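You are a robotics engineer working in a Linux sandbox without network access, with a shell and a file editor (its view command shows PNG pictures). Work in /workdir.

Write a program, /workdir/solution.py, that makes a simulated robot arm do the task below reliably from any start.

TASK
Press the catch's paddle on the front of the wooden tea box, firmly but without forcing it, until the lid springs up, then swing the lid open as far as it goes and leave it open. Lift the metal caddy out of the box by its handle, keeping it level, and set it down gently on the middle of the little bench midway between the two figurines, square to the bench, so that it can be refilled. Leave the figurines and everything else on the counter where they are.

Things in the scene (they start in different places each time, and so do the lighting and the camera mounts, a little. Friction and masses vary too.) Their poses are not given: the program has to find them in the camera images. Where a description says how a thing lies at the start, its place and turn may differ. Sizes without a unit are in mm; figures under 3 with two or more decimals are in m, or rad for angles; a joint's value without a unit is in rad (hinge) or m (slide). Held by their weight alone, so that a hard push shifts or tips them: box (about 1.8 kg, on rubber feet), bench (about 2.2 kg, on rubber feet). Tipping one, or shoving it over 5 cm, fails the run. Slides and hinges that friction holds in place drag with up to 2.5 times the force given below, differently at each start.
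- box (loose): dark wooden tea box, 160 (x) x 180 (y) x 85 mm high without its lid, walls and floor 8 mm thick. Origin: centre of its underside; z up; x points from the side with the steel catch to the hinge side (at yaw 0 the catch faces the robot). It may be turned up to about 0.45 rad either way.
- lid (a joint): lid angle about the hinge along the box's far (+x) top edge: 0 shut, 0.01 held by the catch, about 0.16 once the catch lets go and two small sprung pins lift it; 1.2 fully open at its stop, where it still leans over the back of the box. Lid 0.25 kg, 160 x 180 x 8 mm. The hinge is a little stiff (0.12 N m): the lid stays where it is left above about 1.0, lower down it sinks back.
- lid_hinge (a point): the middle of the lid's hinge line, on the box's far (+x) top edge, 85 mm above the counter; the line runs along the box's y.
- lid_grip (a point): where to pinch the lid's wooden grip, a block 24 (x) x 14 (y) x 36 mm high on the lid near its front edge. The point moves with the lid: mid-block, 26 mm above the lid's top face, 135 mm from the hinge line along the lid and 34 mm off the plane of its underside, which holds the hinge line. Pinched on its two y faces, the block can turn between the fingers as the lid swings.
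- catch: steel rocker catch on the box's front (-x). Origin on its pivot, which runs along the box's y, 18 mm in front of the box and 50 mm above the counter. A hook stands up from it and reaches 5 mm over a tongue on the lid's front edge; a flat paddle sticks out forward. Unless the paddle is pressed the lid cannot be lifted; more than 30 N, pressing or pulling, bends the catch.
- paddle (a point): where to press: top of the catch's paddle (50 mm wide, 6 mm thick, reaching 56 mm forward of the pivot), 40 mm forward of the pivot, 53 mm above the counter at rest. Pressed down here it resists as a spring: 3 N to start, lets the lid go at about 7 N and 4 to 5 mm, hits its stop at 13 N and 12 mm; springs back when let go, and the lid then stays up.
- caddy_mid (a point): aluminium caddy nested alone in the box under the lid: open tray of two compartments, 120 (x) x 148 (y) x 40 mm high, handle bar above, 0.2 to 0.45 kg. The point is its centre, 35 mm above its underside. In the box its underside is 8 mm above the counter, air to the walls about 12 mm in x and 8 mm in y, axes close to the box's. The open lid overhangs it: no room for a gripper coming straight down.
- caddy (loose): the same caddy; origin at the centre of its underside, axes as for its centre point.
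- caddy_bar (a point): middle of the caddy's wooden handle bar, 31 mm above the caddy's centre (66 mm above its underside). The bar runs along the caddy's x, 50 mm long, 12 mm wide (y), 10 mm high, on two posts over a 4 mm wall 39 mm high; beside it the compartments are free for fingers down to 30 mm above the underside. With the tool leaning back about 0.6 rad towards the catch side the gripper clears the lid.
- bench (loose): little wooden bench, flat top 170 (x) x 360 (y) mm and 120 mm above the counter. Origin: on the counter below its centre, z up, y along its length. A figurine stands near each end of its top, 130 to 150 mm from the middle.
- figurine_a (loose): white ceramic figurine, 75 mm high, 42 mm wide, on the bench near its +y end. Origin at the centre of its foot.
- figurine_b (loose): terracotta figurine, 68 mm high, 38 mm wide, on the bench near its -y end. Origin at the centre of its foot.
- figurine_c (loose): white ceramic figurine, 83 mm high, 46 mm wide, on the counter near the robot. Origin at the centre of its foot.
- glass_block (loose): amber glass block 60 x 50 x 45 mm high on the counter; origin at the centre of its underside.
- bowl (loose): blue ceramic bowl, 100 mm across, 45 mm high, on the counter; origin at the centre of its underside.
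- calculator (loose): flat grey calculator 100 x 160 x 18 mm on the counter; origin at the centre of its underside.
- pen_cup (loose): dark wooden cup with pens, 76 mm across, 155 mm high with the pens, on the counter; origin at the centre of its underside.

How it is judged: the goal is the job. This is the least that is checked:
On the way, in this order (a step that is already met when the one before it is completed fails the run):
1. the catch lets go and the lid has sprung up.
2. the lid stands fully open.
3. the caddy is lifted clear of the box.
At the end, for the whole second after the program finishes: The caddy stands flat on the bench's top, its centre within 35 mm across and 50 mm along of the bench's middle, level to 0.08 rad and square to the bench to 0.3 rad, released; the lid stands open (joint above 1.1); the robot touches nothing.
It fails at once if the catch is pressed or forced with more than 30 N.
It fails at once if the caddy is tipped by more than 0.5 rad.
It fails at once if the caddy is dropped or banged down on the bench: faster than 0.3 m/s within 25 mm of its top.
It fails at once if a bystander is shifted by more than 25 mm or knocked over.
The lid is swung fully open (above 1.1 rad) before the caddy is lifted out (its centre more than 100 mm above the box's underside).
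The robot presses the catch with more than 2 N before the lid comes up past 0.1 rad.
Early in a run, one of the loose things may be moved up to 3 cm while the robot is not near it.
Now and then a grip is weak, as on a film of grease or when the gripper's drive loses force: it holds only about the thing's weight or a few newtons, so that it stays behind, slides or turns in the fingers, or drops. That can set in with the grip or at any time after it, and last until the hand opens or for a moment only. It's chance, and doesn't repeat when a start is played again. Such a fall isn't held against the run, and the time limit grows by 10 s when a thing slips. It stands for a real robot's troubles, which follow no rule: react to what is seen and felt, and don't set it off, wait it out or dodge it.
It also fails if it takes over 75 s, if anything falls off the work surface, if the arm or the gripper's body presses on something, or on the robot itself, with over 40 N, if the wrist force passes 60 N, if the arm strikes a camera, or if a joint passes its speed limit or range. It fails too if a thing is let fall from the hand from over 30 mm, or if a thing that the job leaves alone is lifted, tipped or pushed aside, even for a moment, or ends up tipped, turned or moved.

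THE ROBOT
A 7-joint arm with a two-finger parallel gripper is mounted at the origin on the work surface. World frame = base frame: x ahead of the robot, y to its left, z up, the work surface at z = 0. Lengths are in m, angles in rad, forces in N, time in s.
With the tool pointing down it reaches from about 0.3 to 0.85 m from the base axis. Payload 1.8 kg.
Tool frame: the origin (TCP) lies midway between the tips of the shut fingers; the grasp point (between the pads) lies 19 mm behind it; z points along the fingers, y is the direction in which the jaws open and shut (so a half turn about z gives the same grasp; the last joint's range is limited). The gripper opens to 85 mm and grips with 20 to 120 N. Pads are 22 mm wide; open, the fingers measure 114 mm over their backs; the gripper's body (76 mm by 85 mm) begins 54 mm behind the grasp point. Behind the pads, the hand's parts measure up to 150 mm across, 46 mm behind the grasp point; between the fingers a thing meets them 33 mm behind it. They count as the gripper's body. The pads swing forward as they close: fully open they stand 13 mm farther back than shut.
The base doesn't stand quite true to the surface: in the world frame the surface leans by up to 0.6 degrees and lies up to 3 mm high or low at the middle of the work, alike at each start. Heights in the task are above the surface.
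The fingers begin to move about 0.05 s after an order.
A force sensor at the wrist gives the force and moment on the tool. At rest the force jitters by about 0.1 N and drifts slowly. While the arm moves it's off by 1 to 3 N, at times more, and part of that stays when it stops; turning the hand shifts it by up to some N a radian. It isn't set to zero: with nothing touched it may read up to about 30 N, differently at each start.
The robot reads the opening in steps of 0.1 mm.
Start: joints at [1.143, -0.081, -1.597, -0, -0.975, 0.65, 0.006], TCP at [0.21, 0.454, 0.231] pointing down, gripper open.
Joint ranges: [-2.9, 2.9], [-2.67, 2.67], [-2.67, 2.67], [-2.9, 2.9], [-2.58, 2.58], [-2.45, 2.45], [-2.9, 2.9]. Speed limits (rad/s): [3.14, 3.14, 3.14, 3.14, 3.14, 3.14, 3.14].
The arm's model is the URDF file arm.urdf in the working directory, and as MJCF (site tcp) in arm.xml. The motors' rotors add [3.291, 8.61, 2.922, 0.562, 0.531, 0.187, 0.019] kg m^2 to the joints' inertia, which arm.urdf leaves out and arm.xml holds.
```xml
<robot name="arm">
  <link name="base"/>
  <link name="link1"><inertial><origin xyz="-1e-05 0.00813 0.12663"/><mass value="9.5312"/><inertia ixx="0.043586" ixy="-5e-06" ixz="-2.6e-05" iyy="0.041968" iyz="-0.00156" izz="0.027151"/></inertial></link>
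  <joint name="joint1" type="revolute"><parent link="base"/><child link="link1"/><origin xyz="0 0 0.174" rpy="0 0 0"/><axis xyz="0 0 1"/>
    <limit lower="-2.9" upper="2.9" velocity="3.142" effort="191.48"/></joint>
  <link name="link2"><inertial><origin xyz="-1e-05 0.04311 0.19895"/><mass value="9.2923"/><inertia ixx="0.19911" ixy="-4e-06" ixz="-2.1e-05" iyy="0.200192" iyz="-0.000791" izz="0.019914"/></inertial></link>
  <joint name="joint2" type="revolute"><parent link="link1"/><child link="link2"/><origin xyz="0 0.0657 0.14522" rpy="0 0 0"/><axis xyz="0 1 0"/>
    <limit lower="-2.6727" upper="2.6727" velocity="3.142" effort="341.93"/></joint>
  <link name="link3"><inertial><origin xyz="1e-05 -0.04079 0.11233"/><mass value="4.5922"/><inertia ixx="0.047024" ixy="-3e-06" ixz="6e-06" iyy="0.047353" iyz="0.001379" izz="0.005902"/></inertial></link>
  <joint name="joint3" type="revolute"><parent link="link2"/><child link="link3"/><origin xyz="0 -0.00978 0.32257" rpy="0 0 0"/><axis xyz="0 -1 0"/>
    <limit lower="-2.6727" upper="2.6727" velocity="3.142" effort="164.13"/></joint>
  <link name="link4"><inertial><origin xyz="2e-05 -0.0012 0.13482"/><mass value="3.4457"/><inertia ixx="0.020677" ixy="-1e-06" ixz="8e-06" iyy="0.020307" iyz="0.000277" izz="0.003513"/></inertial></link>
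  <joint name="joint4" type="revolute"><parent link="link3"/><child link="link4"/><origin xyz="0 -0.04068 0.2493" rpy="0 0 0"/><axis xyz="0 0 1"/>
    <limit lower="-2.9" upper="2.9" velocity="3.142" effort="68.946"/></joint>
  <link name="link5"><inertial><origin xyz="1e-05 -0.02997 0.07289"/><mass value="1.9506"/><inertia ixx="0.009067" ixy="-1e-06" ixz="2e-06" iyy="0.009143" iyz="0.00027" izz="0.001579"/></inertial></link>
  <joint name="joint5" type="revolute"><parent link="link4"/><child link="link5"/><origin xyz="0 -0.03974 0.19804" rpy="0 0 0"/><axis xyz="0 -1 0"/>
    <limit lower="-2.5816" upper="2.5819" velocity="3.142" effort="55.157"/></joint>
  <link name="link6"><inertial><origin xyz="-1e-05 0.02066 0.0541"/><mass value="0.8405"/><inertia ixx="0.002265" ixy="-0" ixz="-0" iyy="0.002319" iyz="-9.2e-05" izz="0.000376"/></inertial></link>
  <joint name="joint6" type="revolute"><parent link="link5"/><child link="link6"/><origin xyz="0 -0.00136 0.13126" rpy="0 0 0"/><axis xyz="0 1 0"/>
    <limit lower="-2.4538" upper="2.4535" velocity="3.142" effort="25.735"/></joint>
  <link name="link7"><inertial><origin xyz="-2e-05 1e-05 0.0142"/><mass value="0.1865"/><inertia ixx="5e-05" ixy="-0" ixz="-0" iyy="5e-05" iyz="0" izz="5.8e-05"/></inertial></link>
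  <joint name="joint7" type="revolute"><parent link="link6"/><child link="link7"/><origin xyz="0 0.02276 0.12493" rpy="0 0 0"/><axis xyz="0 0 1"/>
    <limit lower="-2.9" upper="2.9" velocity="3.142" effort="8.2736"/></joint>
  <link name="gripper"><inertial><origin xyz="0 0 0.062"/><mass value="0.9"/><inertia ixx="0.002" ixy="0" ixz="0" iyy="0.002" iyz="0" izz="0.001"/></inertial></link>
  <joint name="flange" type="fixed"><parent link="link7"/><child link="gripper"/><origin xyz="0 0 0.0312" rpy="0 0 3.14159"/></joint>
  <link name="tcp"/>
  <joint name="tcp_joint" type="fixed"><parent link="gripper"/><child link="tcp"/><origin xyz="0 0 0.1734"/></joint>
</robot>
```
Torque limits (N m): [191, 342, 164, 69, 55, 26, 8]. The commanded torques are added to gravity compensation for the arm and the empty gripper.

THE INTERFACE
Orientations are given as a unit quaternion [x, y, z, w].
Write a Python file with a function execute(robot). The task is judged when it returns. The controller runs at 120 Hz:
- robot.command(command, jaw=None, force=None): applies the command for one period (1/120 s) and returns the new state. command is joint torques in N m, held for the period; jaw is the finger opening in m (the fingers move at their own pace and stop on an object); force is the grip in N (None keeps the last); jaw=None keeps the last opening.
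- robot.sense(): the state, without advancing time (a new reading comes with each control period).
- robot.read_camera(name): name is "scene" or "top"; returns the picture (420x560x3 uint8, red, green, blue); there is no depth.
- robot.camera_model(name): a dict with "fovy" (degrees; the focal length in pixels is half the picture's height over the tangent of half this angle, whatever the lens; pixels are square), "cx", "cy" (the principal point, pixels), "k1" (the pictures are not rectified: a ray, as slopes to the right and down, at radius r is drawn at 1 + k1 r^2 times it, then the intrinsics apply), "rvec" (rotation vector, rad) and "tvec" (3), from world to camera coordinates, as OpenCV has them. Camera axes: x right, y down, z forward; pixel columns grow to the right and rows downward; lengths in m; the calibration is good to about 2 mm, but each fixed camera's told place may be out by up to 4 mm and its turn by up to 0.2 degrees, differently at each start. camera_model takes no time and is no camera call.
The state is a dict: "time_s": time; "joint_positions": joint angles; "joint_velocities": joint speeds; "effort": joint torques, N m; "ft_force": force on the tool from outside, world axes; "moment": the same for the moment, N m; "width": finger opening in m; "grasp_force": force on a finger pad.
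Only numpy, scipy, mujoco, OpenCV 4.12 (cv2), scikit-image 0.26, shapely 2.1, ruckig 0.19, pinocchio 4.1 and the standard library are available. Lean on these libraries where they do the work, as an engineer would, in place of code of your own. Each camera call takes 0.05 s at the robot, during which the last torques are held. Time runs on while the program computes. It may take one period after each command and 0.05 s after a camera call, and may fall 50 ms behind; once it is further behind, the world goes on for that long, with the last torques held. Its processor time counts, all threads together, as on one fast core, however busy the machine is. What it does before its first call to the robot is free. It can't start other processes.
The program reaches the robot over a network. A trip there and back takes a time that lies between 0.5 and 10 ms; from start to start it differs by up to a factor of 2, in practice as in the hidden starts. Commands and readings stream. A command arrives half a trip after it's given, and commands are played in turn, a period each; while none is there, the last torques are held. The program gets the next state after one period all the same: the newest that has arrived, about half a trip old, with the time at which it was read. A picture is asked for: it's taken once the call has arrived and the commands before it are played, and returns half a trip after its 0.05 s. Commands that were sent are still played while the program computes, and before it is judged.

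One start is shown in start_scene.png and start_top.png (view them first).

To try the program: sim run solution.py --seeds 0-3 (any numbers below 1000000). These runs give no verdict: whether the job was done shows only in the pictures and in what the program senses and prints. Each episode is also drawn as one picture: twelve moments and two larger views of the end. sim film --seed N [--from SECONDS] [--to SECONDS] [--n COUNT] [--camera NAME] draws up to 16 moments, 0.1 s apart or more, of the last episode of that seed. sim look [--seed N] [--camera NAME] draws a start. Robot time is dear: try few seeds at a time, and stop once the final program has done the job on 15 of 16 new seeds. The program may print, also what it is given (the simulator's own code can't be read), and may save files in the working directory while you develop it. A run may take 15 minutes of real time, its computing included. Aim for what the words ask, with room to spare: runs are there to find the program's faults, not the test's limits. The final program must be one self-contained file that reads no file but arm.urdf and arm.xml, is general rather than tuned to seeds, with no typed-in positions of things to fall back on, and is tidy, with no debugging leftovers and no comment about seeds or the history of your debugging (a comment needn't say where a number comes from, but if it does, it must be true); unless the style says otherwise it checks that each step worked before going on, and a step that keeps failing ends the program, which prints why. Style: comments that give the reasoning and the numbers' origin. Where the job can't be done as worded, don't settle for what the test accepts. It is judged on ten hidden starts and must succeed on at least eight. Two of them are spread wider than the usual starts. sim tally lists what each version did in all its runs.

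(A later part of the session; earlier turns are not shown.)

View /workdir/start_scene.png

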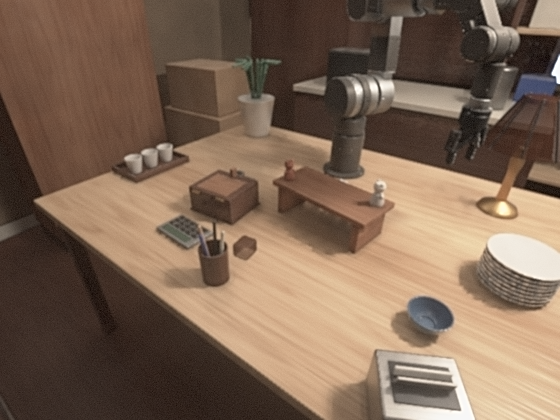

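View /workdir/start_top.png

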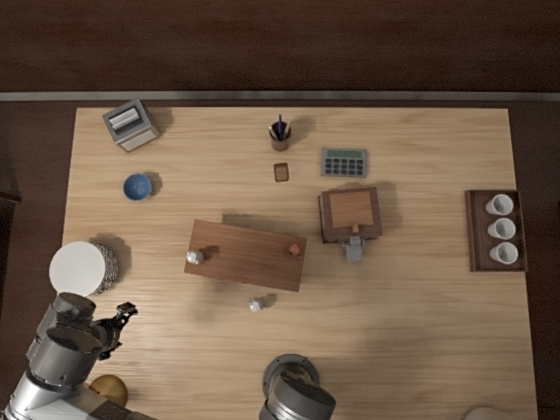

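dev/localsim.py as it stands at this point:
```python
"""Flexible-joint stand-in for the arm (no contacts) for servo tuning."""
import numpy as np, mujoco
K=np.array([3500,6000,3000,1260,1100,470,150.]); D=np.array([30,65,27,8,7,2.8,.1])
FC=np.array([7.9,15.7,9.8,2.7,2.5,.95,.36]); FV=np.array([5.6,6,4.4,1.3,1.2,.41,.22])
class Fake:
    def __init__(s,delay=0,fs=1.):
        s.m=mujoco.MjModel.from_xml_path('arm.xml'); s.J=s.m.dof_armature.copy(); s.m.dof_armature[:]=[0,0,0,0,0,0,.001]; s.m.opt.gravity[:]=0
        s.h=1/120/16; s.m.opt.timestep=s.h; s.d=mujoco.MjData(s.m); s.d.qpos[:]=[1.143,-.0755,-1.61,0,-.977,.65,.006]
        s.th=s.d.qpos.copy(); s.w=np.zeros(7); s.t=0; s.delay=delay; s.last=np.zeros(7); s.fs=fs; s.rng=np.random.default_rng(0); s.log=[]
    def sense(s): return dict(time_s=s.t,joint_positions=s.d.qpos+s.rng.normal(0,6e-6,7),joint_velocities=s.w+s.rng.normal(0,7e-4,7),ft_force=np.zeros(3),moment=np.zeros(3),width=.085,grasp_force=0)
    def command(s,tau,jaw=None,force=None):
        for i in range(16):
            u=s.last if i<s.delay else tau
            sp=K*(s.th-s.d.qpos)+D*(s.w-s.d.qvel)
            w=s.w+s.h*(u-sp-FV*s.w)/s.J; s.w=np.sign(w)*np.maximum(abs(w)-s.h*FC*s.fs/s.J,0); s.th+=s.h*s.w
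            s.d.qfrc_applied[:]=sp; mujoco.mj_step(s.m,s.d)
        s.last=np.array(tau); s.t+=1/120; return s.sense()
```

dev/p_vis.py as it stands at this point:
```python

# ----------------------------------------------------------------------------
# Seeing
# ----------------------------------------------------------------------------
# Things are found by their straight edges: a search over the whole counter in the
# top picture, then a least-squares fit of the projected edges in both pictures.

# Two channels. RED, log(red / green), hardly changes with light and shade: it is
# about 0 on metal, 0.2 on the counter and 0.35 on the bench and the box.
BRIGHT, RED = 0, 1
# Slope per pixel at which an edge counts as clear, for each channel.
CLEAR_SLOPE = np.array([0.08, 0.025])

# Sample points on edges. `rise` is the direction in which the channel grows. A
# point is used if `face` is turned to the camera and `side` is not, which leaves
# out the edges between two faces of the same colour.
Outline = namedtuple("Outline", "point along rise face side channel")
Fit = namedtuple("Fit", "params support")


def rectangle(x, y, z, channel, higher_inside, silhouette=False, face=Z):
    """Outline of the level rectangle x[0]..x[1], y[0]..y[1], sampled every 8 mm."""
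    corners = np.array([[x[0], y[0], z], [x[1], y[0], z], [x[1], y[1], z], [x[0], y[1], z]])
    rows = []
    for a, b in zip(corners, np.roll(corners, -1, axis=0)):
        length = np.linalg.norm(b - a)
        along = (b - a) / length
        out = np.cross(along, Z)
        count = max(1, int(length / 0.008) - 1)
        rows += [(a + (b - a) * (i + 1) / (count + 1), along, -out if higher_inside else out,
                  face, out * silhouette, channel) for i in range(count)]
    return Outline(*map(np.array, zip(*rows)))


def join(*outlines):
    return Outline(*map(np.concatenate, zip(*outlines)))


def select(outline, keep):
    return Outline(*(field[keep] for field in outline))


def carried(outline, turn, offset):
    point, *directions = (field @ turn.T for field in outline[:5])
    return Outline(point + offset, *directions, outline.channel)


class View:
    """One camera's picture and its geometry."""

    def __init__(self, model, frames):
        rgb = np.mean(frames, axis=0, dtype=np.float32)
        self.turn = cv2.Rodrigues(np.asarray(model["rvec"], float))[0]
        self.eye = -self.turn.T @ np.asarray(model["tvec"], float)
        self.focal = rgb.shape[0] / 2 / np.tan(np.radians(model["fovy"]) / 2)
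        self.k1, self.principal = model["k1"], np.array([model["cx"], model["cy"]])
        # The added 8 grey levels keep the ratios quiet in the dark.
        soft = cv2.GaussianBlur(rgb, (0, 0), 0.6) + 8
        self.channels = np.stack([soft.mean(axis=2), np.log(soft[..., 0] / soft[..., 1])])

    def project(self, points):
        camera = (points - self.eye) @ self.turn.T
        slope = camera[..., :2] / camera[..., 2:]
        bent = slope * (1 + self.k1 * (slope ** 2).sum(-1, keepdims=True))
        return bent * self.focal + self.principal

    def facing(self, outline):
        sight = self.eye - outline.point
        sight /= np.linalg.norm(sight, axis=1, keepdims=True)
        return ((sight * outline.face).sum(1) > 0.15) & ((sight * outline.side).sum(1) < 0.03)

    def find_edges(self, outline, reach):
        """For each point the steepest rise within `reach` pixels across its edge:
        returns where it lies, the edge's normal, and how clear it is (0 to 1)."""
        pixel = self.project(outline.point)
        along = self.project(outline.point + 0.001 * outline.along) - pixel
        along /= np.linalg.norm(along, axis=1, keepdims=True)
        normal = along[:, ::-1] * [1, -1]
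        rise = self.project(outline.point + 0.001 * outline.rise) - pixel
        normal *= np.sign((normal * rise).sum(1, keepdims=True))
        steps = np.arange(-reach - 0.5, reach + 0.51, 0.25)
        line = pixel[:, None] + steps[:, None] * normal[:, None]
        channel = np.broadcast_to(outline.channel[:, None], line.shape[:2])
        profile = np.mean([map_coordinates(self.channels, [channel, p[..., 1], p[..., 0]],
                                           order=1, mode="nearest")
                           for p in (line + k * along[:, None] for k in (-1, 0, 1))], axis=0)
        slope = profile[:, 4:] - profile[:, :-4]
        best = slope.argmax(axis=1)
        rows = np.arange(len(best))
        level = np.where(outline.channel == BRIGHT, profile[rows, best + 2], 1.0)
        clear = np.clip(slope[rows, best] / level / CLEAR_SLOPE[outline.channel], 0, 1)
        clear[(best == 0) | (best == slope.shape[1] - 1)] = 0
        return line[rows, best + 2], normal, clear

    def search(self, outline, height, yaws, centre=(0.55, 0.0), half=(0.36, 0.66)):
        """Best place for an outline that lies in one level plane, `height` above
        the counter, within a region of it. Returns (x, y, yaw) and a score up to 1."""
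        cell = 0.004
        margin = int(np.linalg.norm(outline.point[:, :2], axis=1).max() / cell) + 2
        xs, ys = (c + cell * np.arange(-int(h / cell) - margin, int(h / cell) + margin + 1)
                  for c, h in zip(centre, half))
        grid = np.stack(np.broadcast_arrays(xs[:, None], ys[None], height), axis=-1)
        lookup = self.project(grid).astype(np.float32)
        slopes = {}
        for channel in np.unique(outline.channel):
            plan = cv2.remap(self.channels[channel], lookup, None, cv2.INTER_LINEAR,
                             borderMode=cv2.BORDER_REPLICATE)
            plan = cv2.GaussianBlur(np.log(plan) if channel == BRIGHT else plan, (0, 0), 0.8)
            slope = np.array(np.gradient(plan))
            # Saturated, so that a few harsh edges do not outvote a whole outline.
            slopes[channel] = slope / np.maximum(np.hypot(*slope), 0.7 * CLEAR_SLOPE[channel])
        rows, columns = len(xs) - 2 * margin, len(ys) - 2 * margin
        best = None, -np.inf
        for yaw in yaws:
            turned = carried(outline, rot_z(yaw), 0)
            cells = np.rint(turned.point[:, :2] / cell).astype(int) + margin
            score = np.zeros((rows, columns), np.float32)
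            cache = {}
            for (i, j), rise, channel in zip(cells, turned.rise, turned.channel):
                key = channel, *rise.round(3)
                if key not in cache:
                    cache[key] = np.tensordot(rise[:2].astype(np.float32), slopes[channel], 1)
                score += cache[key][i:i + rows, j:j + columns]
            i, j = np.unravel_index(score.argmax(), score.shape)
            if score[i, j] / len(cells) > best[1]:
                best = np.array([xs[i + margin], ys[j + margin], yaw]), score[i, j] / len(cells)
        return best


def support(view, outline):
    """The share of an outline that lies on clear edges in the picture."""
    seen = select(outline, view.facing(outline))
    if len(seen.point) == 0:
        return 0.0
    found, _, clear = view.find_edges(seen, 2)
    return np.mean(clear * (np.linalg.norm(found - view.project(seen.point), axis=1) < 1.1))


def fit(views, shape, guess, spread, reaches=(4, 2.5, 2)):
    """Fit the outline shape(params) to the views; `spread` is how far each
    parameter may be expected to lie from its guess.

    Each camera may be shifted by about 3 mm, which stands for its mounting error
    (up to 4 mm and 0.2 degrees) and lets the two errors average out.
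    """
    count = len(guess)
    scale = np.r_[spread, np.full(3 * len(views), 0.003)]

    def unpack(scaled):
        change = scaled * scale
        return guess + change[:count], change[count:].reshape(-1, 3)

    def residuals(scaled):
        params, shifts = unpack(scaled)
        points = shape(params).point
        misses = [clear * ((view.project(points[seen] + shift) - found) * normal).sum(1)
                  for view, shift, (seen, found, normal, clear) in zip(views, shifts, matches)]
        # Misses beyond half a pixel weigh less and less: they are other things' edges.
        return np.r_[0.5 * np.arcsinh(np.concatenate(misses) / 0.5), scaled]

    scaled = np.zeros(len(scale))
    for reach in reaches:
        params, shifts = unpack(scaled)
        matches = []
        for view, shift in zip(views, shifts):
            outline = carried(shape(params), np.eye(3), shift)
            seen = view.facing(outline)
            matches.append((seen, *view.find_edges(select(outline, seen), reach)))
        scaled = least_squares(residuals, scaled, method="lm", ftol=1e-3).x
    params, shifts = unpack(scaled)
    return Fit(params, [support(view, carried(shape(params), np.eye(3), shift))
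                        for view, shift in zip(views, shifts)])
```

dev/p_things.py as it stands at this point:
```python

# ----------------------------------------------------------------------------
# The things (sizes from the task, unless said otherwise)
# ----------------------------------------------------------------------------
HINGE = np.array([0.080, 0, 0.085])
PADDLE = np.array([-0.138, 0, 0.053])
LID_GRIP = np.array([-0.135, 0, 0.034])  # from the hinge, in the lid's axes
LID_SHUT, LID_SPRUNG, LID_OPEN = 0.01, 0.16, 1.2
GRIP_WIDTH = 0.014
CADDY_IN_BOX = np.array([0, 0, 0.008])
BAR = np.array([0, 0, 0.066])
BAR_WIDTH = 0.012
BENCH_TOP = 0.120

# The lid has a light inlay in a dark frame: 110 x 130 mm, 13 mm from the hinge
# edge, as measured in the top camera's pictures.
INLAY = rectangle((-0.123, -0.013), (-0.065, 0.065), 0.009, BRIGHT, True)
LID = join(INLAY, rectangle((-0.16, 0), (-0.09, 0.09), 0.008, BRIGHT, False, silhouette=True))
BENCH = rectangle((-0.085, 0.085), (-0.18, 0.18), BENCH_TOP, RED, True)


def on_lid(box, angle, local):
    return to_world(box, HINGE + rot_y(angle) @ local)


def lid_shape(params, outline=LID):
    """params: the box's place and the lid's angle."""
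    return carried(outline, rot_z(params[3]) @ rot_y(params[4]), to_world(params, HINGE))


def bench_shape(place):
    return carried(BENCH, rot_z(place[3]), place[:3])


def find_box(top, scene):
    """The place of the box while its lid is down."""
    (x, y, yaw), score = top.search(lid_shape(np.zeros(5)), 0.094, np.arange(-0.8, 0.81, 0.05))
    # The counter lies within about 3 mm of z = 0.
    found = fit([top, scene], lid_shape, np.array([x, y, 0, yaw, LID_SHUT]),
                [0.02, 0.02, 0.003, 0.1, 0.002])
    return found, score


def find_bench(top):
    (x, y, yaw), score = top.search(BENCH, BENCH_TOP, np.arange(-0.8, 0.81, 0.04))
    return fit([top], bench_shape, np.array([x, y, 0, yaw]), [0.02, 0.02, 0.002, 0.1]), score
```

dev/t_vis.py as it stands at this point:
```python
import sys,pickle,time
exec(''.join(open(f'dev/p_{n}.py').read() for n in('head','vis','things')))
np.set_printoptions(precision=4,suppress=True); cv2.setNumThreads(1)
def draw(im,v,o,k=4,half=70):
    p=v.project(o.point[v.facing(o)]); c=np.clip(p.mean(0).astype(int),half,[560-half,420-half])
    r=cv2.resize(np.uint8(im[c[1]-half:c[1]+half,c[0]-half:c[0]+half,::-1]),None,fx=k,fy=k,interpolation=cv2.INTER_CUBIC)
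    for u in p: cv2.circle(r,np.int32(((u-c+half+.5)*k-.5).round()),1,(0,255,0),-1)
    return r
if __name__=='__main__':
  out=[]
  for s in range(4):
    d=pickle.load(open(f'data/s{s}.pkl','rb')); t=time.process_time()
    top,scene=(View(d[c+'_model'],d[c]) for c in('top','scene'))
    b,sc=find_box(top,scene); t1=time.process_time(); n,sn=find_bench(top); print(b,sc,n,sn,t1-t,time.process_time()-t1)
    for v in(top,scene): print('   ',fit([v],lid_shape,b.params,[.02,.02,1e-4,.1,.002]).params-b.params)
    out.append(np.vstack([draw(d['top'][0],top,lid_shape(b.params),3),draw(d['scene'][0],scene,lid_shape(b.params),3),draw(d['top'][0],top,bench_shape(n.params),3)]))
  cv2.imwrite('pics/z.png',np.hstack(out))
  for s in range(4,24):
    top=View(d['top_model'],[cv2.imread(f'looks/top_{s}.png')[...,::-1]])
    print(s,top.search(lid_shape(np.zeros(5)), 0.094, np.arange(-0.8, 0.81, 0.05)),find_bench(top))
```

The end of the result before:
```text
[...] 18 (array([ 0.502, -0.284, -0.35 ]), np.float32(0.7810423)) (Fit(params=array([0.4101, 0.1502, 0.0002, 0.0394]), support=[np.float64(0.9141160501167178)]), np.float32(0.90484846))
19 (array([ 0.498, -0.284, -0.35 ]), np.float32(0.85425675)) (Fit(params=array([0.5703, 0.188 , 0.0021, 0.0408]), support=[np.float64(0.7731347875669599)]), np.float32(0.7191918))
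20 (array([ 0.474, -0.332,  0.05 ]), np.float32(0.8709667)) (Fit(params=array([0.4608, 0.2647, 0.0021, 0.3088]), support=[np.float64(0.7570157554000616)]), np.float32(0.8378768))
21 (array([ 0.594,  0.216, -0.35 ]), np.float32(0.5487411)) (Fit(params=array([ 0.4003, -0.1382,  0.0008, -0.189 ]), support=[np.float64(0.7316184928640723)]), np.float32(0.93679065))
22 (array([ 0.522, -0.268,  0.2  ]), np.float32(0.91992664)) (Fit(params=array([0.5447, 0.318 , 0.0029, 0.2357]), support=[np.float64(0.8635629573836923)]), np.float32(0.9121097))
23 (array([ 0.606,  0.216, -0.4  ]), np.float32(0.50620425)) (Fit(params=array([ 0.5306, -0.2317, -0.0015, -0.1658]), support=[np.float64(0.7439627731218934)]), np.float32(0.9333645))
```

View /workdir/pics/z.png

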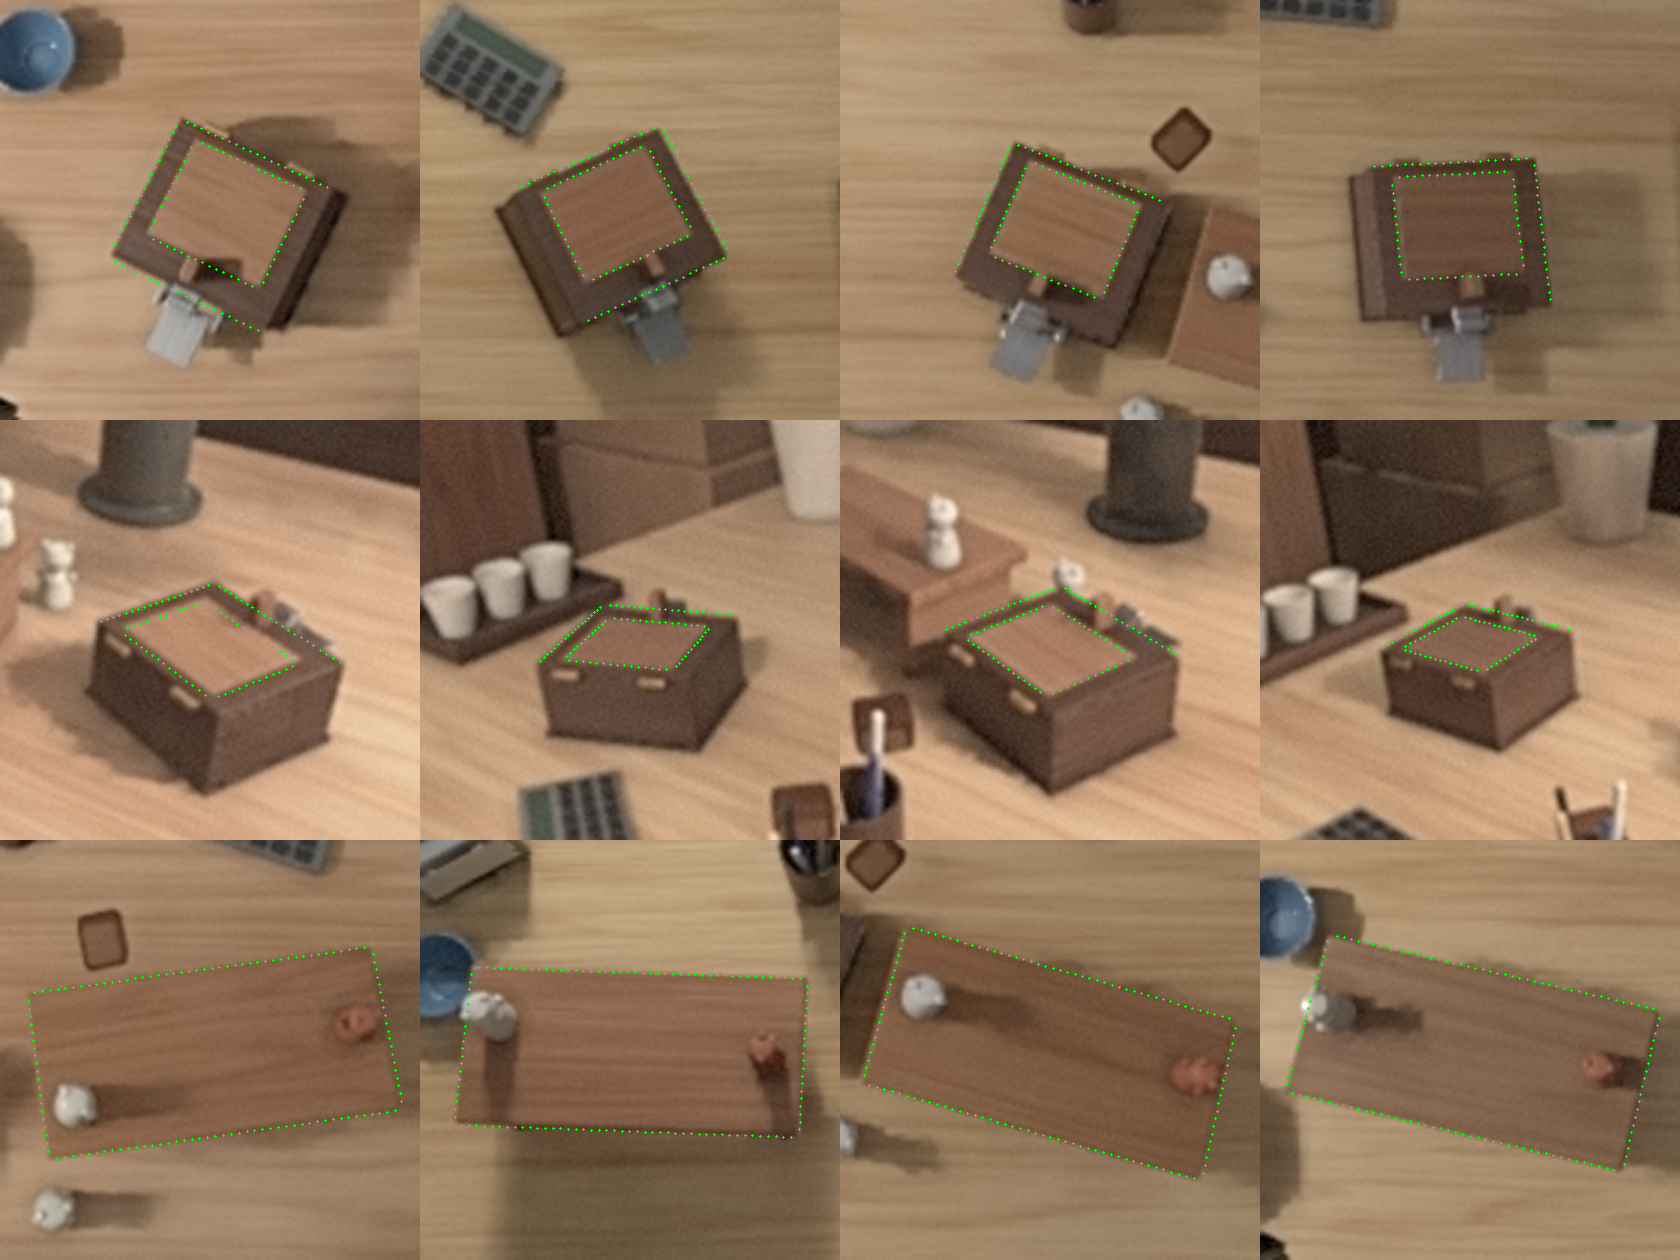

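```bash
cd /workdir; python - <<'E'
s=open('dev/p_vis.py').read()
a=s.index('    def search('); b=s.index('def support(')
s=s[:a]+'''    def search(self, outline, yaws, centre=(0.55, 0.0), half=(0.36, 0.66)):
        """Best place for an upright thing's outline within a region of the counter
        (by default all that the arm reaches). Returns (x, y, 0, yaw)."""
        cell = 0.004
        margin = int(np.linalg.norm(outline.point[:, :2], axis=1).max() / cell) + 2
        xs, ys = (c + cell * np.arange(-int(h / cell) - margin, int(h / cell) + margin + 1)
                  for c, h in zip(centre, half))
        rows, columns = len(xs) - 2 * margin, len(ys) - 2 * margin
        # The picture is redrawn as a plan for each height at which there are edges.
        layers = list(zip(outline.channel, outline.point[:, 2].round(3)))
        slopes = {}
        for channel, height in set(layers):
            grid = np.stack(np.broadcast_arrays(xs[:, None], ys[None], height), axis=-1)
            plan = cv2.remap(self.channels[channel], self.project(grid).astype(np.float32), None,
                             cv2.INTER_LINEAR, borderMode=cv2.BORDER_REPLICATE)
            plan = cv2.GaussianBlur(np.log(plan) if channel == BRIGHT else plan, (0, 0), 0.8)
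            slope = np.array(np.gradient(plan))
            # Saturated, so that a few harsh edges do not outvote a whole outline.
            slope /= np.maximum(np.hypot(*slope), 0.7 * CLEAR_SLOPE[channel])
            slopes[channel, height] = slope
        best, best_score = None, -np.inf
        for yaw in yaws:
            turned = carried(outline, rot_z(yaw), 0)
            cells = np.rint(turned.point[:, :2] / cell).astype(int) + margin
            score = np.zeros((rows, columns), np.float32)
            rising = {}
            for (i, j), rise, layer in zip(cells, turned.rise.astype(np.float32), layers):
                key = layer, rise.tobytes()
                if key not in rising:
                    rising[key] = np.tensordot(rise[:2], slopes[layer], 1)
                score += rising[key][i:i + rows, j:j + columns]
            i, j = np.unravel_index(score.argmax(), score.shape)
            if score[i, j] > best_score:
                best, best_score = np.array([xs[i + margin], ys[j + margin], 0, yaw]), score[i, j]
        self.last_score = best_score / len(cells)
        return best


'''+s[b:]
open('dev/p_vis.py','w').write(s)
s=open('dev/p_things.py').read()
s=s[:s.index('def find_box')]+'''def find_box(top, scene):
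    """The place of the box while its lid is down."""
    paddle = rectangle((-0.154, -0.098), (-0.025, 0.025), PADDLE[2], RED, False)
    paddle = select(paddle, paddle.point[:, 0] < -0.1)
    # The paddle counts twice: it is small, but nothing else looks like it.
    marks = join(lid_shape(np.zeros(5), INLAY), paddle, paddle)
    guess = top.search(marks, np.arange(-0.8, 0.81, 0.05))
    # The counter lies within about 3 mm of z = 0.
    return fit([top, scene], lid_shape, np.r_[guess, LID_SHUT], [0.02, 0.02, 0.003, 0.1, 0.002])


def find_bench(top):
    guess = top.search(BENCH, np.arange(-0.8, 0.81, 0.04))
    return fit([top], bench_shape, guess, [0.02, 0.02, 0.002, 0.1])


def find_lid(views, box):
    """The lid's angle on a box whose place is known."""
    angles = np.arange(0, LID_OPEN + 0.05, 0.025)
    scores = [sum(support(view, lid_shape(np.r_[box, a])) for view in views) for a in angles]
    return fit(views, lid_shape, np.r_[box, angles[np.argmax(scores)]],
               [0.001, 0.001, 0.001, 0.005, 0.1], reaches=(2.5, 2))
'''
open('dev/p_things.py','w').write(s)
s=open('dev/t_vis.py').read()
s=s.replace("b,sc=find_box(top,scene);","b=find_box(top,scene);sc=top.last_score;").replace("n,sn=find_bench(top);","n=find_bench(top);sn=top.last_score;")
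s=s[:s.index("    print(s,top.search")]+"    b=find_box(top,top);print(s,b.params,top.last_score)\n"
open('dev/t_vis.py','w').write(s)
E
python dev/t_vis.py | cut -c1-150
cat > dev/p_job.py <<'E'

def hand(point, yaw, lean):
    return np.r_[point, yaw, lean]


def backed_off(pose, distance):
    return shifted(pose, -distance * tool_axis(pose))


def raised(pose, height):
    return np.r_[pose[:2], height, pose[3:]]


class Job:
    def __init__(self, robot):
        self.robot, self.arm = robot, Arm(robot)

    def say(self, text):
        print(f"{self.arm.state['time_s']:5.1f} s  {text}")

    def views(self, *names):
        self.arm.rest()
        return [View(self.robot.camera_model(n), [self.robot.read_camera(n) for _ in range(2)]) for n in names]

    def aside(self):
        arm = self.arm
        side = np.sign(arm.pose[1])
        arm.move(raised(arm.pose, 0.33), from_polar([0.45, side * 1.05, 0.33, side * 0.7, 0]), speed=0.6)

    def pinch(self, width, force):
        arm = self.arm
        arm.tare()
        start, opening = arm.pose, arm.width
        across = rot_z(start[3]) @ Y
        arm.grip = 20
        def closing(t):
            arm.jaw = max(0, opening - 0.016 * t)
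            return start
        arm.follow(closing, (opening - width + 0.006) / 0.016, give=lambda t: [across])
        arm.jaw, arm.grip = 0, force
        arm.follow(lambda t, p=arm.pose: p, 0.3, give=lambda t: [across])
        self.say(f"pinch {arm.width} {(arm.pose-start)[:3]@across} {arm.force} {arm.state['grasp_force']}")

    def run(self):
        arm = self.arm
        arm.jaw = 0
        top, scene = self.views("top", "scene")
        found = find_box(top, scene); box = found.params[:4]
        bench = find_bench(top).params
        box_scene = fit([scene], lid_shape, found.params, [.02, .02, 1e-4, .1, .002]).params
        self.say(f"{found} {bench}")
        lean = 0.3
        touch = hand(to_world(box, PADDLE + rot_y(-lean) @ [0.011, 0, 0.019]), box[3], lean)
        hover = shifted(touch, 0.07 * Z)
        arm.move(raised(arm.pose, 0.32), raised(hover, 0.30), hover, speed=0.6)
        scene, = self.views("scene")
        self.say(f"{fit([scene], lid_shape, box_scene, [.02, .02, 1e-4, .1, .002])} {box_scene}")
        arm.move(shifted(touch, 0.012 * Z))
        arm.tare()
        r = arm.feel(-Z, 0.025, 0.015, lambda t: arm.force[2] > 3)
        z0 = arm.point[2]
        self.say(f"touch {r} {z0 - touch[2]}")
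        arm.feel(-Z, 0.010, 0.015, lambda t: arm.force[2] > 11.5)
        arm.hold(0.25)
        self.say(f"pressed {arm.force} {z0 - arm.point[2]}")
        box[2] += z0 - touch[2]
        arm.move(hover)
        arm.jaw = 0.034
        scene, = self.views("scene")
        lid = find_lid([scene], box_scene[:4]); self.say(f"{lid}")
        a0 = lid.params[4]
        local = LID_GRIP + 0.003 * Z
        grasp = hand(on_lid(box, a0, local), box[3], 0)
        arm.move(raised(arm.pose, grasp[2] + 0.05), shifted(grasp, 0.05 * Z), grasp, speed=0.25)
        self.pinch(GRIP_WIDTH, 20)
        box[:3] += (arm.pose - grasp)[:3]
        across = rot_z(box[3]) @ Y
        def radial(a):
            v = on_lid(box, a, local) - to_world(box, HINGE); return v / np.linalg.norm(v)
        def angle(t):
            return a0 + (1.12 - a0 - 0.07 * 2.5) * ease(t / 2.5) + 0.07 * t
        L = []
        def stop(t):
            a = angle(t); f = -arm.force @ np.cross(across, radial(a)); L.append(f)
            if t > 2.5: return f > np.mean(L[260:300]) + 3
            return f > 9
        r = arm.follow(lambda t: hand(on_lid(box, angle(t), local), box[3], 0), 5, stop, lambda t: [across, radial(angle(t))])
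        self.say(f"swung {r} {angle(len(L) * DT)} {np.round(L[::12],1)} {arm.width} {arm.pose[:3]-on_lid(box, angle(len(L) * DT), local)}")
        arm.jaw = 0.04
        arm.hold(0.3)
        self.aside()
        top, scene = self.views("top", "scene")
        self.say(f"{find_lid([top, scene], box)}")
        bench = find_bench(top).params
        grasp = hand(to_world(box, CADDY_IN_BOX + BAR - 0.003 * Z), box[3], 0.6)
        arm.jaw = 0.032
        pre = backed_off(grasp, 0.13)
        arm.move(raised(backed_off(grasp, 0.2), 0.31), pre, backed_off(grasp, 0.03), speed=0.5)
        arm.move(grasp)
        self.pinch(BAR_WIDTH, 60)
        g = arm.pose; R = rot_z(box[3])
        arm.move(shifted(g, R @ [-0.005, 0, 0.02]), speed=0.1, give=lambda t: [R @ X, R @ Y]); arm.hold(.3)
        self.say(f"weight {arm.force} {arm.width}")
        g = arm.pose
        arm.move(shifted(g, R @ [-0.002, 0, 0.075]), shifted(g, R @ [-0.075, 0, 0.2]), speed=0.2)
        put = hand(to_world(bench, BAR + (BENCH_TOP - 0.003) * Z), bench[3], 0.6)
        arm.move(raised(put, arm.pose[2]), shifted(put, 0.02 * Z), speed=0.4, overlap=0.2)
        arm.tare()
        r = arm.feel(-Z, 0.035, 0.02, lambda t: arm.force[2] > 6)
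        self.say(f"down {r} {arm.point - put[:3]} {arm.width}")
        arm.jaw = 0.04
        arm.hold(0.35)
        arm.move(backed_off(arm.pose, 0.06))
        self.aside()
        self.views("top", "scene")


def execute(robot):
    np.set_printoptions(precision=4, suppress=True)
    cv2.setNumThreads(1)
    try:
        Job(robot).run()
    except Failure as reason:
        print("Stopped:", reason)
E
cat > dev/p_log.py <<'E'

import pickle as _pk, os as _os
_execute = execute
class _Log:
    def __init__(s, r): s.r=r; s.L=[]; s.I=[]; s.t=0; s.extra=None
    def sense(s): return s.r.sense()
    def camera_model(s,n): return s.r.camera_model(n)
    def read_camera(s,n):
        im=s.r.read_camera(n); s.I.append((s.t,n,im)); return im
    def command(s,c,jaw=None,force=None):
        st=s.r.command(c,jaw=jaw,force=force); s.t=st['time_s']; a=_A[0]; s.L.append(dict(st,tau=c,qd=a.q,pose=a.pose,jaw=jaw,F=a.force)); return st
_A=[None]; _i=Arm.__init__
def _init(s,r): _i(s,r); _A[0]=s
Arm.__init__=_init
def execute(robot):
    l=_Log(robot)
    try: _execute(l)
    finally:
        M={n:robot.camera_model(n) for n in('top','scene')}
        name='/workdir/data/r_%05d.pkl'%(int(abs(M['top']['tvec'][0])*1e8)%100000)
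        _pk.dump(dict(L=l.L,I=l.I,M=M),open(name,'wb')); print(name)
E
cat > dev/build.sh <<'E'
cd /workdir; cat dev/p_{head,vis,things,arm,job}.py > solution.py; cat solution.py dev/p_log.py > dev/logged.py
E
cat > dev/t_reach.py <<'E'
import sys,itertools; sys.path.insert(0,'dev')
exec(open('solution.py').read())
from localsim import Fake
np.set_printoptions(precision=2,suppress=True)
a=Arm(Fake()); q0=a.q.copy()
for x,y,yaw in itertools.product((.38,.52,.68),(.35,.12,-.12,-.38),(-.55,.55)):
  box=np.array([x,y,0,yaw]); row=[]
  for loc,lean in (((-.13,0,.07),.3),((.063,0,.223),0),((0,0,.07),.6),((-.11,0,.31),.6)):
    p=hand(to_world(box,loc),yaw,lean); a.q=q0.copy(); p0=to_polar(a.pose)
    for u in np.linspace(0,1,150): a.q=a.solve(from_polar(p0+(to_polar(p)-p0)*u),.03)
    pt,fr,J=a.kinematics(a.q); w=a.data.xpos[6]
    row.append('%s s%.2f r%.2f e%.0f'%(a.q[1:],np.linalg.svd(J)[1][-1],np.hypot(*w[:2]),1000*np.linalg.norm(pt-p[:3])))
  print(x,y,yaw,' | '.join(row))
E
bash dev/build.sh; python dev/t_reach.py
```

```text
Fit(params=array([ 0.4392,  0.2879,  0.001 , -0.4353,  0.0098]), support=[np.float64(0.9177222860936561), np.float64(0.8829787234042553)]) 0.96434754 
    [ 0.0031  0.     -0.      0.002  -0.0001]
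    [-0.0082 -0.0011 -0.     -0.0033 -0.0001]
Fit(params=array([ 0.5749, -0.3141, -0.0021,  0.399 ,  0.0097]), support=[np.float64(0.8461359923057582), np.float64(0.9077121290462488)]) 0.9735666 F
    [-0.0018  0.0024 -0.     -0.0011 -0.    ]
    [ 0.0008 -0.0034 -0.      0.0043 -0.0003]
Fit(params=array([ 0.5245,  0.1431, -0.0011, -0.3614,  0.0098]), support=[np.float64(0.9574468085106383), np.float64(0.851063829787234)]) 0.9628301 Fi
    [ 0.0016 -0.0021 -0.      0.0009 -0.    ]
    [-0.0024  0.0018 -0.     -0.0026 -0.0002]
Fit(params=array([ 0.4918, -0.3193,  0.0002,  0.0744,  0.0097]), support=[np.float64(0.9148936170212766), np.float64(0.9286140355856177)]) 0.9294389 F
    [ 0.0009 -0.0011  0.     -0.0001  0.0001]
    [-0.0007  0.0017 -0.     -0.0053 -0.0003]
4 [ 0.5886  0.1187 -0.0047 -0.3655  0.01  ] 0.9546998
5 [ 0.4949 -0.2775 -0.0015 -0.1552  0.0101] 0.9486439
6 [ 0.4389  0.3057  0.0011 -0.1007  0.01  ] 0.96673113
7 [ 0.5287 -0.1657  0.0024 -0.2462  0.0101] 0.94152015
8 [0.5052 0.2996 0.003  0.2546 0.0099] 0.9714215
9 [ 0.4974 -0.258  -0.0018  0.3003  0.01  ] 0.9543131
10 [ 0.5783  0.2024 -0.0014 -0.3201  0.01  ] 0.9539107
11 [ 0.4706  0.2684 -0.0059 -0.3905  0.0098] 0.97394454
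12 [ 0.5547 -0.2102 -0.0016 -0.2728  0.0103] 0.95407087
13 [ 0.5498 -0.1272  0.0003 -0.1795  0.0101] 0.95770174
14 [ 0.5864 -0.1545  0.0011  0.3261  0.01  ] 0.95350176
15 [ 0.421   0.3085 -0.0024 -0.406   0.0099] 0.97514486
16 [ 0.5006 -0.3601  0.0019 -0.0828  0.0102] 0.955392
17 [ 0.5498  0.2572  0.0011 -0.1119  0.01  ] 0.9549705
18 [ 0.5023 -0.2843  0.0008 -0.378   0.0101] 0.9557826
19 [ 0.4997 -0.2825 -0.0019 -0.3716  0.0102] 0.9613635
20 [ 0.4763 -0.3304 -0.002   0.0461  0.0099] 0.9470838
21 [ 0.589   0.2103  0.0032 -0.3327  0.01  ] 0.95370585
22 [ 0.519  -0.2684  0.0042  0.1753  0.0101] 0.9449884
23 [ 0.6084  0.2186 -0.0023 -0.3445  0.01  ] 0.96533984
0.38 0.35 -0.55 [ 0.1  -1.85 -0.31 -0.8   0.48  1.89] s0.23 r0.51 e0 | [ 0.03 -1.54  0.   -0.92  0.64  1.19] s0.22 r0.54 e0 | [ 0.15 -1.91 -0.62 -0.78  0.48  2.  ] s0.22 r0.51 e0 | [-0.   -1.56 -0.56 -1.04  0.77  1.9 ] s0.22 r0.52 e0
0.38 0.35 0.55 [-0.65 -2.44 -0.13 -0.88  0.2   0.43] s0.16 r0.30 e0 | [ 0.15 -1.42 -0.   -0.9   0.67  0.18] s0.21 r0.58 e0 | [-0.44 -2.43 -0.37 -0.59  0.02  0.62] s0.11 r0.35 e0 | [-1.01 -2.23 -0.32 -1.1   0.31  0.55] s0.12 r0.24 e0
0.38 0.12 -0.55 [-0.58 -2.4  -0.31 -1.    0.34  1.63] s0.17 r0.31 e0 | [-0.25 -1.79 -0.   -1.    0.6   0.76] s0.23 r0.44 e0 | [-0.48 -2.47 -0.65 -0.89  0.3   1.75] s0.16 r0.32 e0 | [-0.68 -2.07 -0.6  -1.26  0.63  1.73] s0.20 r0.30 e0
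0.38 0.12 0.55 [-1.16 -2.63  0.18 -1.36  0.07 -0.64] s0.10 r0.19 e0 | [-0.19 -1.75 -0.   -0.98  0.6  -0.2 ] s0.23 r0.46 e0 | [-1.01 -2.69  0.4  -1.02 -0.03 -0.75] s0.10 r0.23 e0 | [-1.35 -2.28  0.65 -1.56  0.43 -1.03] s0.05 r0.14 e0
0.38 -0.12 -0.55 [-1.15 -2.64 -0.19 -1.35  0.06  0.67] s0.10 r0.20 e0 | [-0.19 -1.75 -0.   -0.98  0.6   0.22] s0.23 r0.46 e0 | [-1.   -2.72 -0.42 -1.   -0.04  0.79] s0.10 r0.24 e0 | [-1.34 -2.32 -0.63 -1.52  0.41  1.04] s0.06 r0.15 e0
0.38 -0.12 0.55 [-0.59 -2.38  0.31 -1.01  0.35 -1.61] s0.17 r0.30 e0 | [-0.25 -1.79 -0.   -1.    0.6  -0.74] s0.23 r0.44 e0 | [-0.49 -2.43  0.64 -0.91  0.32 -1.72] s0.16 r0.30 e0 | [-0.69 -2.03  0.61 -1.28  0.66 -1.71] s0.20 r0.30 e0
0.38 -0.38 -0.55 [-0.55 -2.37  0.14 -0.83  0.22 -0.48] s0.17 r0.33 e0 | [ 0.21 -1.36 -0.   -0.88  0.69 -0.21] s0.21 r0.60 e0 | [-0.35 -2.34  0.4  -0.57  0.05 -0.68] s0.12 r0.36 e0 | [-0.92 -2.17  0.34 -1.06  0.33 -0.6 ] s0.13 r0.27 e0
0.38 -0.38 0.55 [ 0.17 -1.74  0.3  -0.8   0.51 -1.89] s0.23 r0.53 e0 | [ 0.09 -1.49 -0.   -0.91  0.66 -1.22] s0.22 r0.56 e0 | [ 0.22 -1.79  0.61 -0.79  0.52 -1.98] s0.22 r0.52 e0 | [ 0.07 -1.44  0.57 -1.03  0.81 -1.88] s0.22 r0.55 e0
0.52 0.35 -0.55 [ 0.28 -1.65 -0.32 -0.74  0.49  1.67] s0.22 r0.58 e0 | [ 0.38 -1.17 -0.   -0.85  0.74  1.06] s0.19 r0.66 e0 | [ 0.35 -1.69 -0.66 -0.71  0.45  1.8 ] s0.22 r0.58 e0 | [ 0.13 -1.43 -0.6  -0.94  0.72  1.69] s0.21 r0.57 e0
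0.52 0.35 0.55 [-0.26 -2.17 -0.03 -0.7   0.23  0.09] s0.20 r0.41 e0 | [ 0.48 -1.04 -0.   -0.83  0.78  0.04] s0.18 r0.69 e0 | [-0.06 -2.12 -0.09 -0.47  0.02  0.15] s0.12 r0.45 e0 | [-0.67 -2.07 -0.07 -0.87  0.28  0.11] s0.15 r0.34 e0
0.52 0.12 -0.55 [-0.22 -2.15 -0.31 -0.79  0.34  1.37] s0.21 r0.41 e0 | [ 0.16 -1.42 -0.   -0.89  0.67  0.71] s0.21 r0.58 e0 | [-0.09 -2.18 -0.7  -0.68  0.26  1.58] s0.21 r0.44 e0 | [-0.44 -1.94 -0.6  -1.03  0.55  1.46] s0.22 r0.39 e0
0.52 0.12 0.55 [-0.53 -2.35  0.19 -0.83  0.24 -0.65] s0.17 r0.33 e0 | [ 0.2  -1.37 -0.   -0.89  0.68 -0.28] s0.21 r0.59 e0 | [-0.33 -2.33  0.5  -0.6   0.08 -0.89] s0.14 r0.37 e0 | [-0.87 -2.15  0.43 -1.07  0.37 -0.79] s0.14 r0.28 e0
0.52 -0.12 -0.55 [-0.52 -2.37 -0.19 -0.83  0.23  0.68] s0.17 r0.33 e0 | [ 0.2  -1.37 -0.   -0.89  0.68  0.29] s0.21 r0.59 e0 | [-0.33 -2.36 -0.53 -0.58  0.07  0.93] s0.13 r0.38 e0 | [-0.86 -2.18 -0.44 -1.06  0.36  0.81] s0.15 r0.28 e0
0.52 -0.12 0.55 [-0.23 -2.13  0.31 -0.8   0.35 -1.35] s0.21 r0.40 e0 | [ 0.16 -1.42 -0.   -0.89  0.67 -0.7 ] s0.21 r0.58 e0 | [-0.1  -2.14  0.68 -0.7   0.29 -1.55] s0.21 r0.42 e0 | [-0.45 -1.9   0.6  -1.05  0.57 -1.44] s0.22 r0.38 e0
0.52 -0.38 -0.55 [-0.19 -2.12  0.05 -0.69  0.23 -0.15] s0.20 r0.42 e0 | [ 0.54 -0.97 -0.   -0.82  0.81 -0.07] s0.17 r0.71 e0 | [-0.01 -2.06  0.15 -0.47  0.03 -0.23] s0.13 r0.47 e0 | [-0.6  -2.02  0.1  -0.85  0.28 -0.18] s0.16 r0.36 e0
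0.52 -0.38 0.55 [ 0.34 -1.55  0.31 -0.75  0.52 -1.67] s0.22 r0.59 e0 | [ 0.42 -1.11 -0.   -0.85  0.76 -1.09] s0.18 r0.67 e0 | [ 0.41 -1.57  0.64 -0.72  0.5  -1.79] s0.22 r0.59 e0 | [ 0.2  -1.31  0.6  -0.94  0.77 -1.68] s0.20 r0.60 e0
0.68 0.35 -0.55 [ 0.56 -1.3  -0.31 -0.69  0.54  1.45] s0.20 r0.68 e0 | [ 0.87 -0.53 -0.   -0.73  1.01  0.96] s0.11 r0.80 e0 | [ 0.64 -1.3  -0.65 -0.64  0.48  1.58] s0.19 r0.70 e0 | [ 0.39 -1.14 -0.6  -0.83  0.72  1.48] s0.18 r0.66 e0
0.68 0.35 0.55 [ 0.17 -1.77  0.04 -0.62  0.29 -0.12] s0.23 r0.54 e0 | [ 1.   -0.35 -0.   -0.66  1.13 -0.07] s0.09 r0.83 e0 | [ 0.33 -1.69  0.12 -0.44  0.09 -0.18] s0.16 r0.59 e0 | [-0.21 -1.75  0.09 -0.71  0.3  -0.15] s0.21 r0.48 e0
0.68 0.12 -0.55 [ 0.19 -1.76 -0.3  -0.69  0.38  1.17] s0.22 r0.55 e0 | [ 0.64 -0.83 -0.   -0.8   0.86  0.67] s0.15 r0.74 e0 | [ 0.31 -1.75 -0.68 -0.59  0.27  1.41] s0.22 r0.58 e0 | [-0.07 -1.65 -0.57 -0.85  0.52  1.27] s0.22 r0.52 e0
0.68 0.12 0.55 [ 0.02 -1.92  0.2  -0.67  0.29 -0.66] s0.23 r0.49 e0 | [ 0.68 -0.78 -0.   -0.79  0.88 -0.34] s0.15 r0.75 e0 | [ 0.18 -1.86  0.52 -0.51  0.13 -0.9 ] s0.18 r0.53 e0 | [-0.34 -1.84  0.4  -0.82  0.37 -0.76] s0.22 r0.44 e0
0.68 -0.12 -0.55 [ 0.02 -1.93 -0.2  -0.66  0.28  0.68] s0.22 r0.49 e0 | [ 0.68 -0.78 -0.   -0.79  0.88  0.35] s0.15 r0.75 e0 | [ 0.18 -1.89 -0.55 -0.5   0.12  0.94] s0.17 r0.54 e0 | [-0.33 -1.86 -0.41 -0.81  0.36  0.78] s0.22 r0.44 e0
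0.68 -0.12 0.55 [ 0.18 -1.74  0.29 -0.69  0.39 -1.16] s0.22 r0.54 e0 | [ 0.64 -0.83 -0.   -0.8   0.86 -0.66] s0.15 r0.74 e0 | [ 0.31 -1.71  0.66 -0.6   0.3  -1.37] s0.22 r0.56 e0 | [-0.08 -1.61  0.56 -0.86  0.54 -1.25] s0.22 r0.51 e0
0.68 -0.38 -0.55 [ 0.21 -1.73 -0.02 -0.61  0.29  0.08] s0.22 r0.56 e0 | [ 1.08 -0.24 -0.   -0.6   1.22  0.04] s0.07 r0.84 e0 | [ 0.37 -1.65 -0.07 -0.43  0.09  0.11] s0.16 r0.61 e0 | [-0.17 -1.72 -0.05 -0.7   0.3   0.09] s0.21 r0.49 e0
0.68 -0.38 0.55 [ 0.62 -1.2   0.31 -0.7   0.58 -1.46] s0.19 r0.70 e0 | [ 0.93 -0.45 -0.   -0.7   1.06 -0.99] s0.10 r0.81 e0 | [ 0.7  -1.19  0.63 -0.66  0.53 -1.57] s0.19 r0.70 e0 | [ 0.46 -1.02  0.6  -0.84  0.77 -1.47] s0.17 r0.69 e0
```

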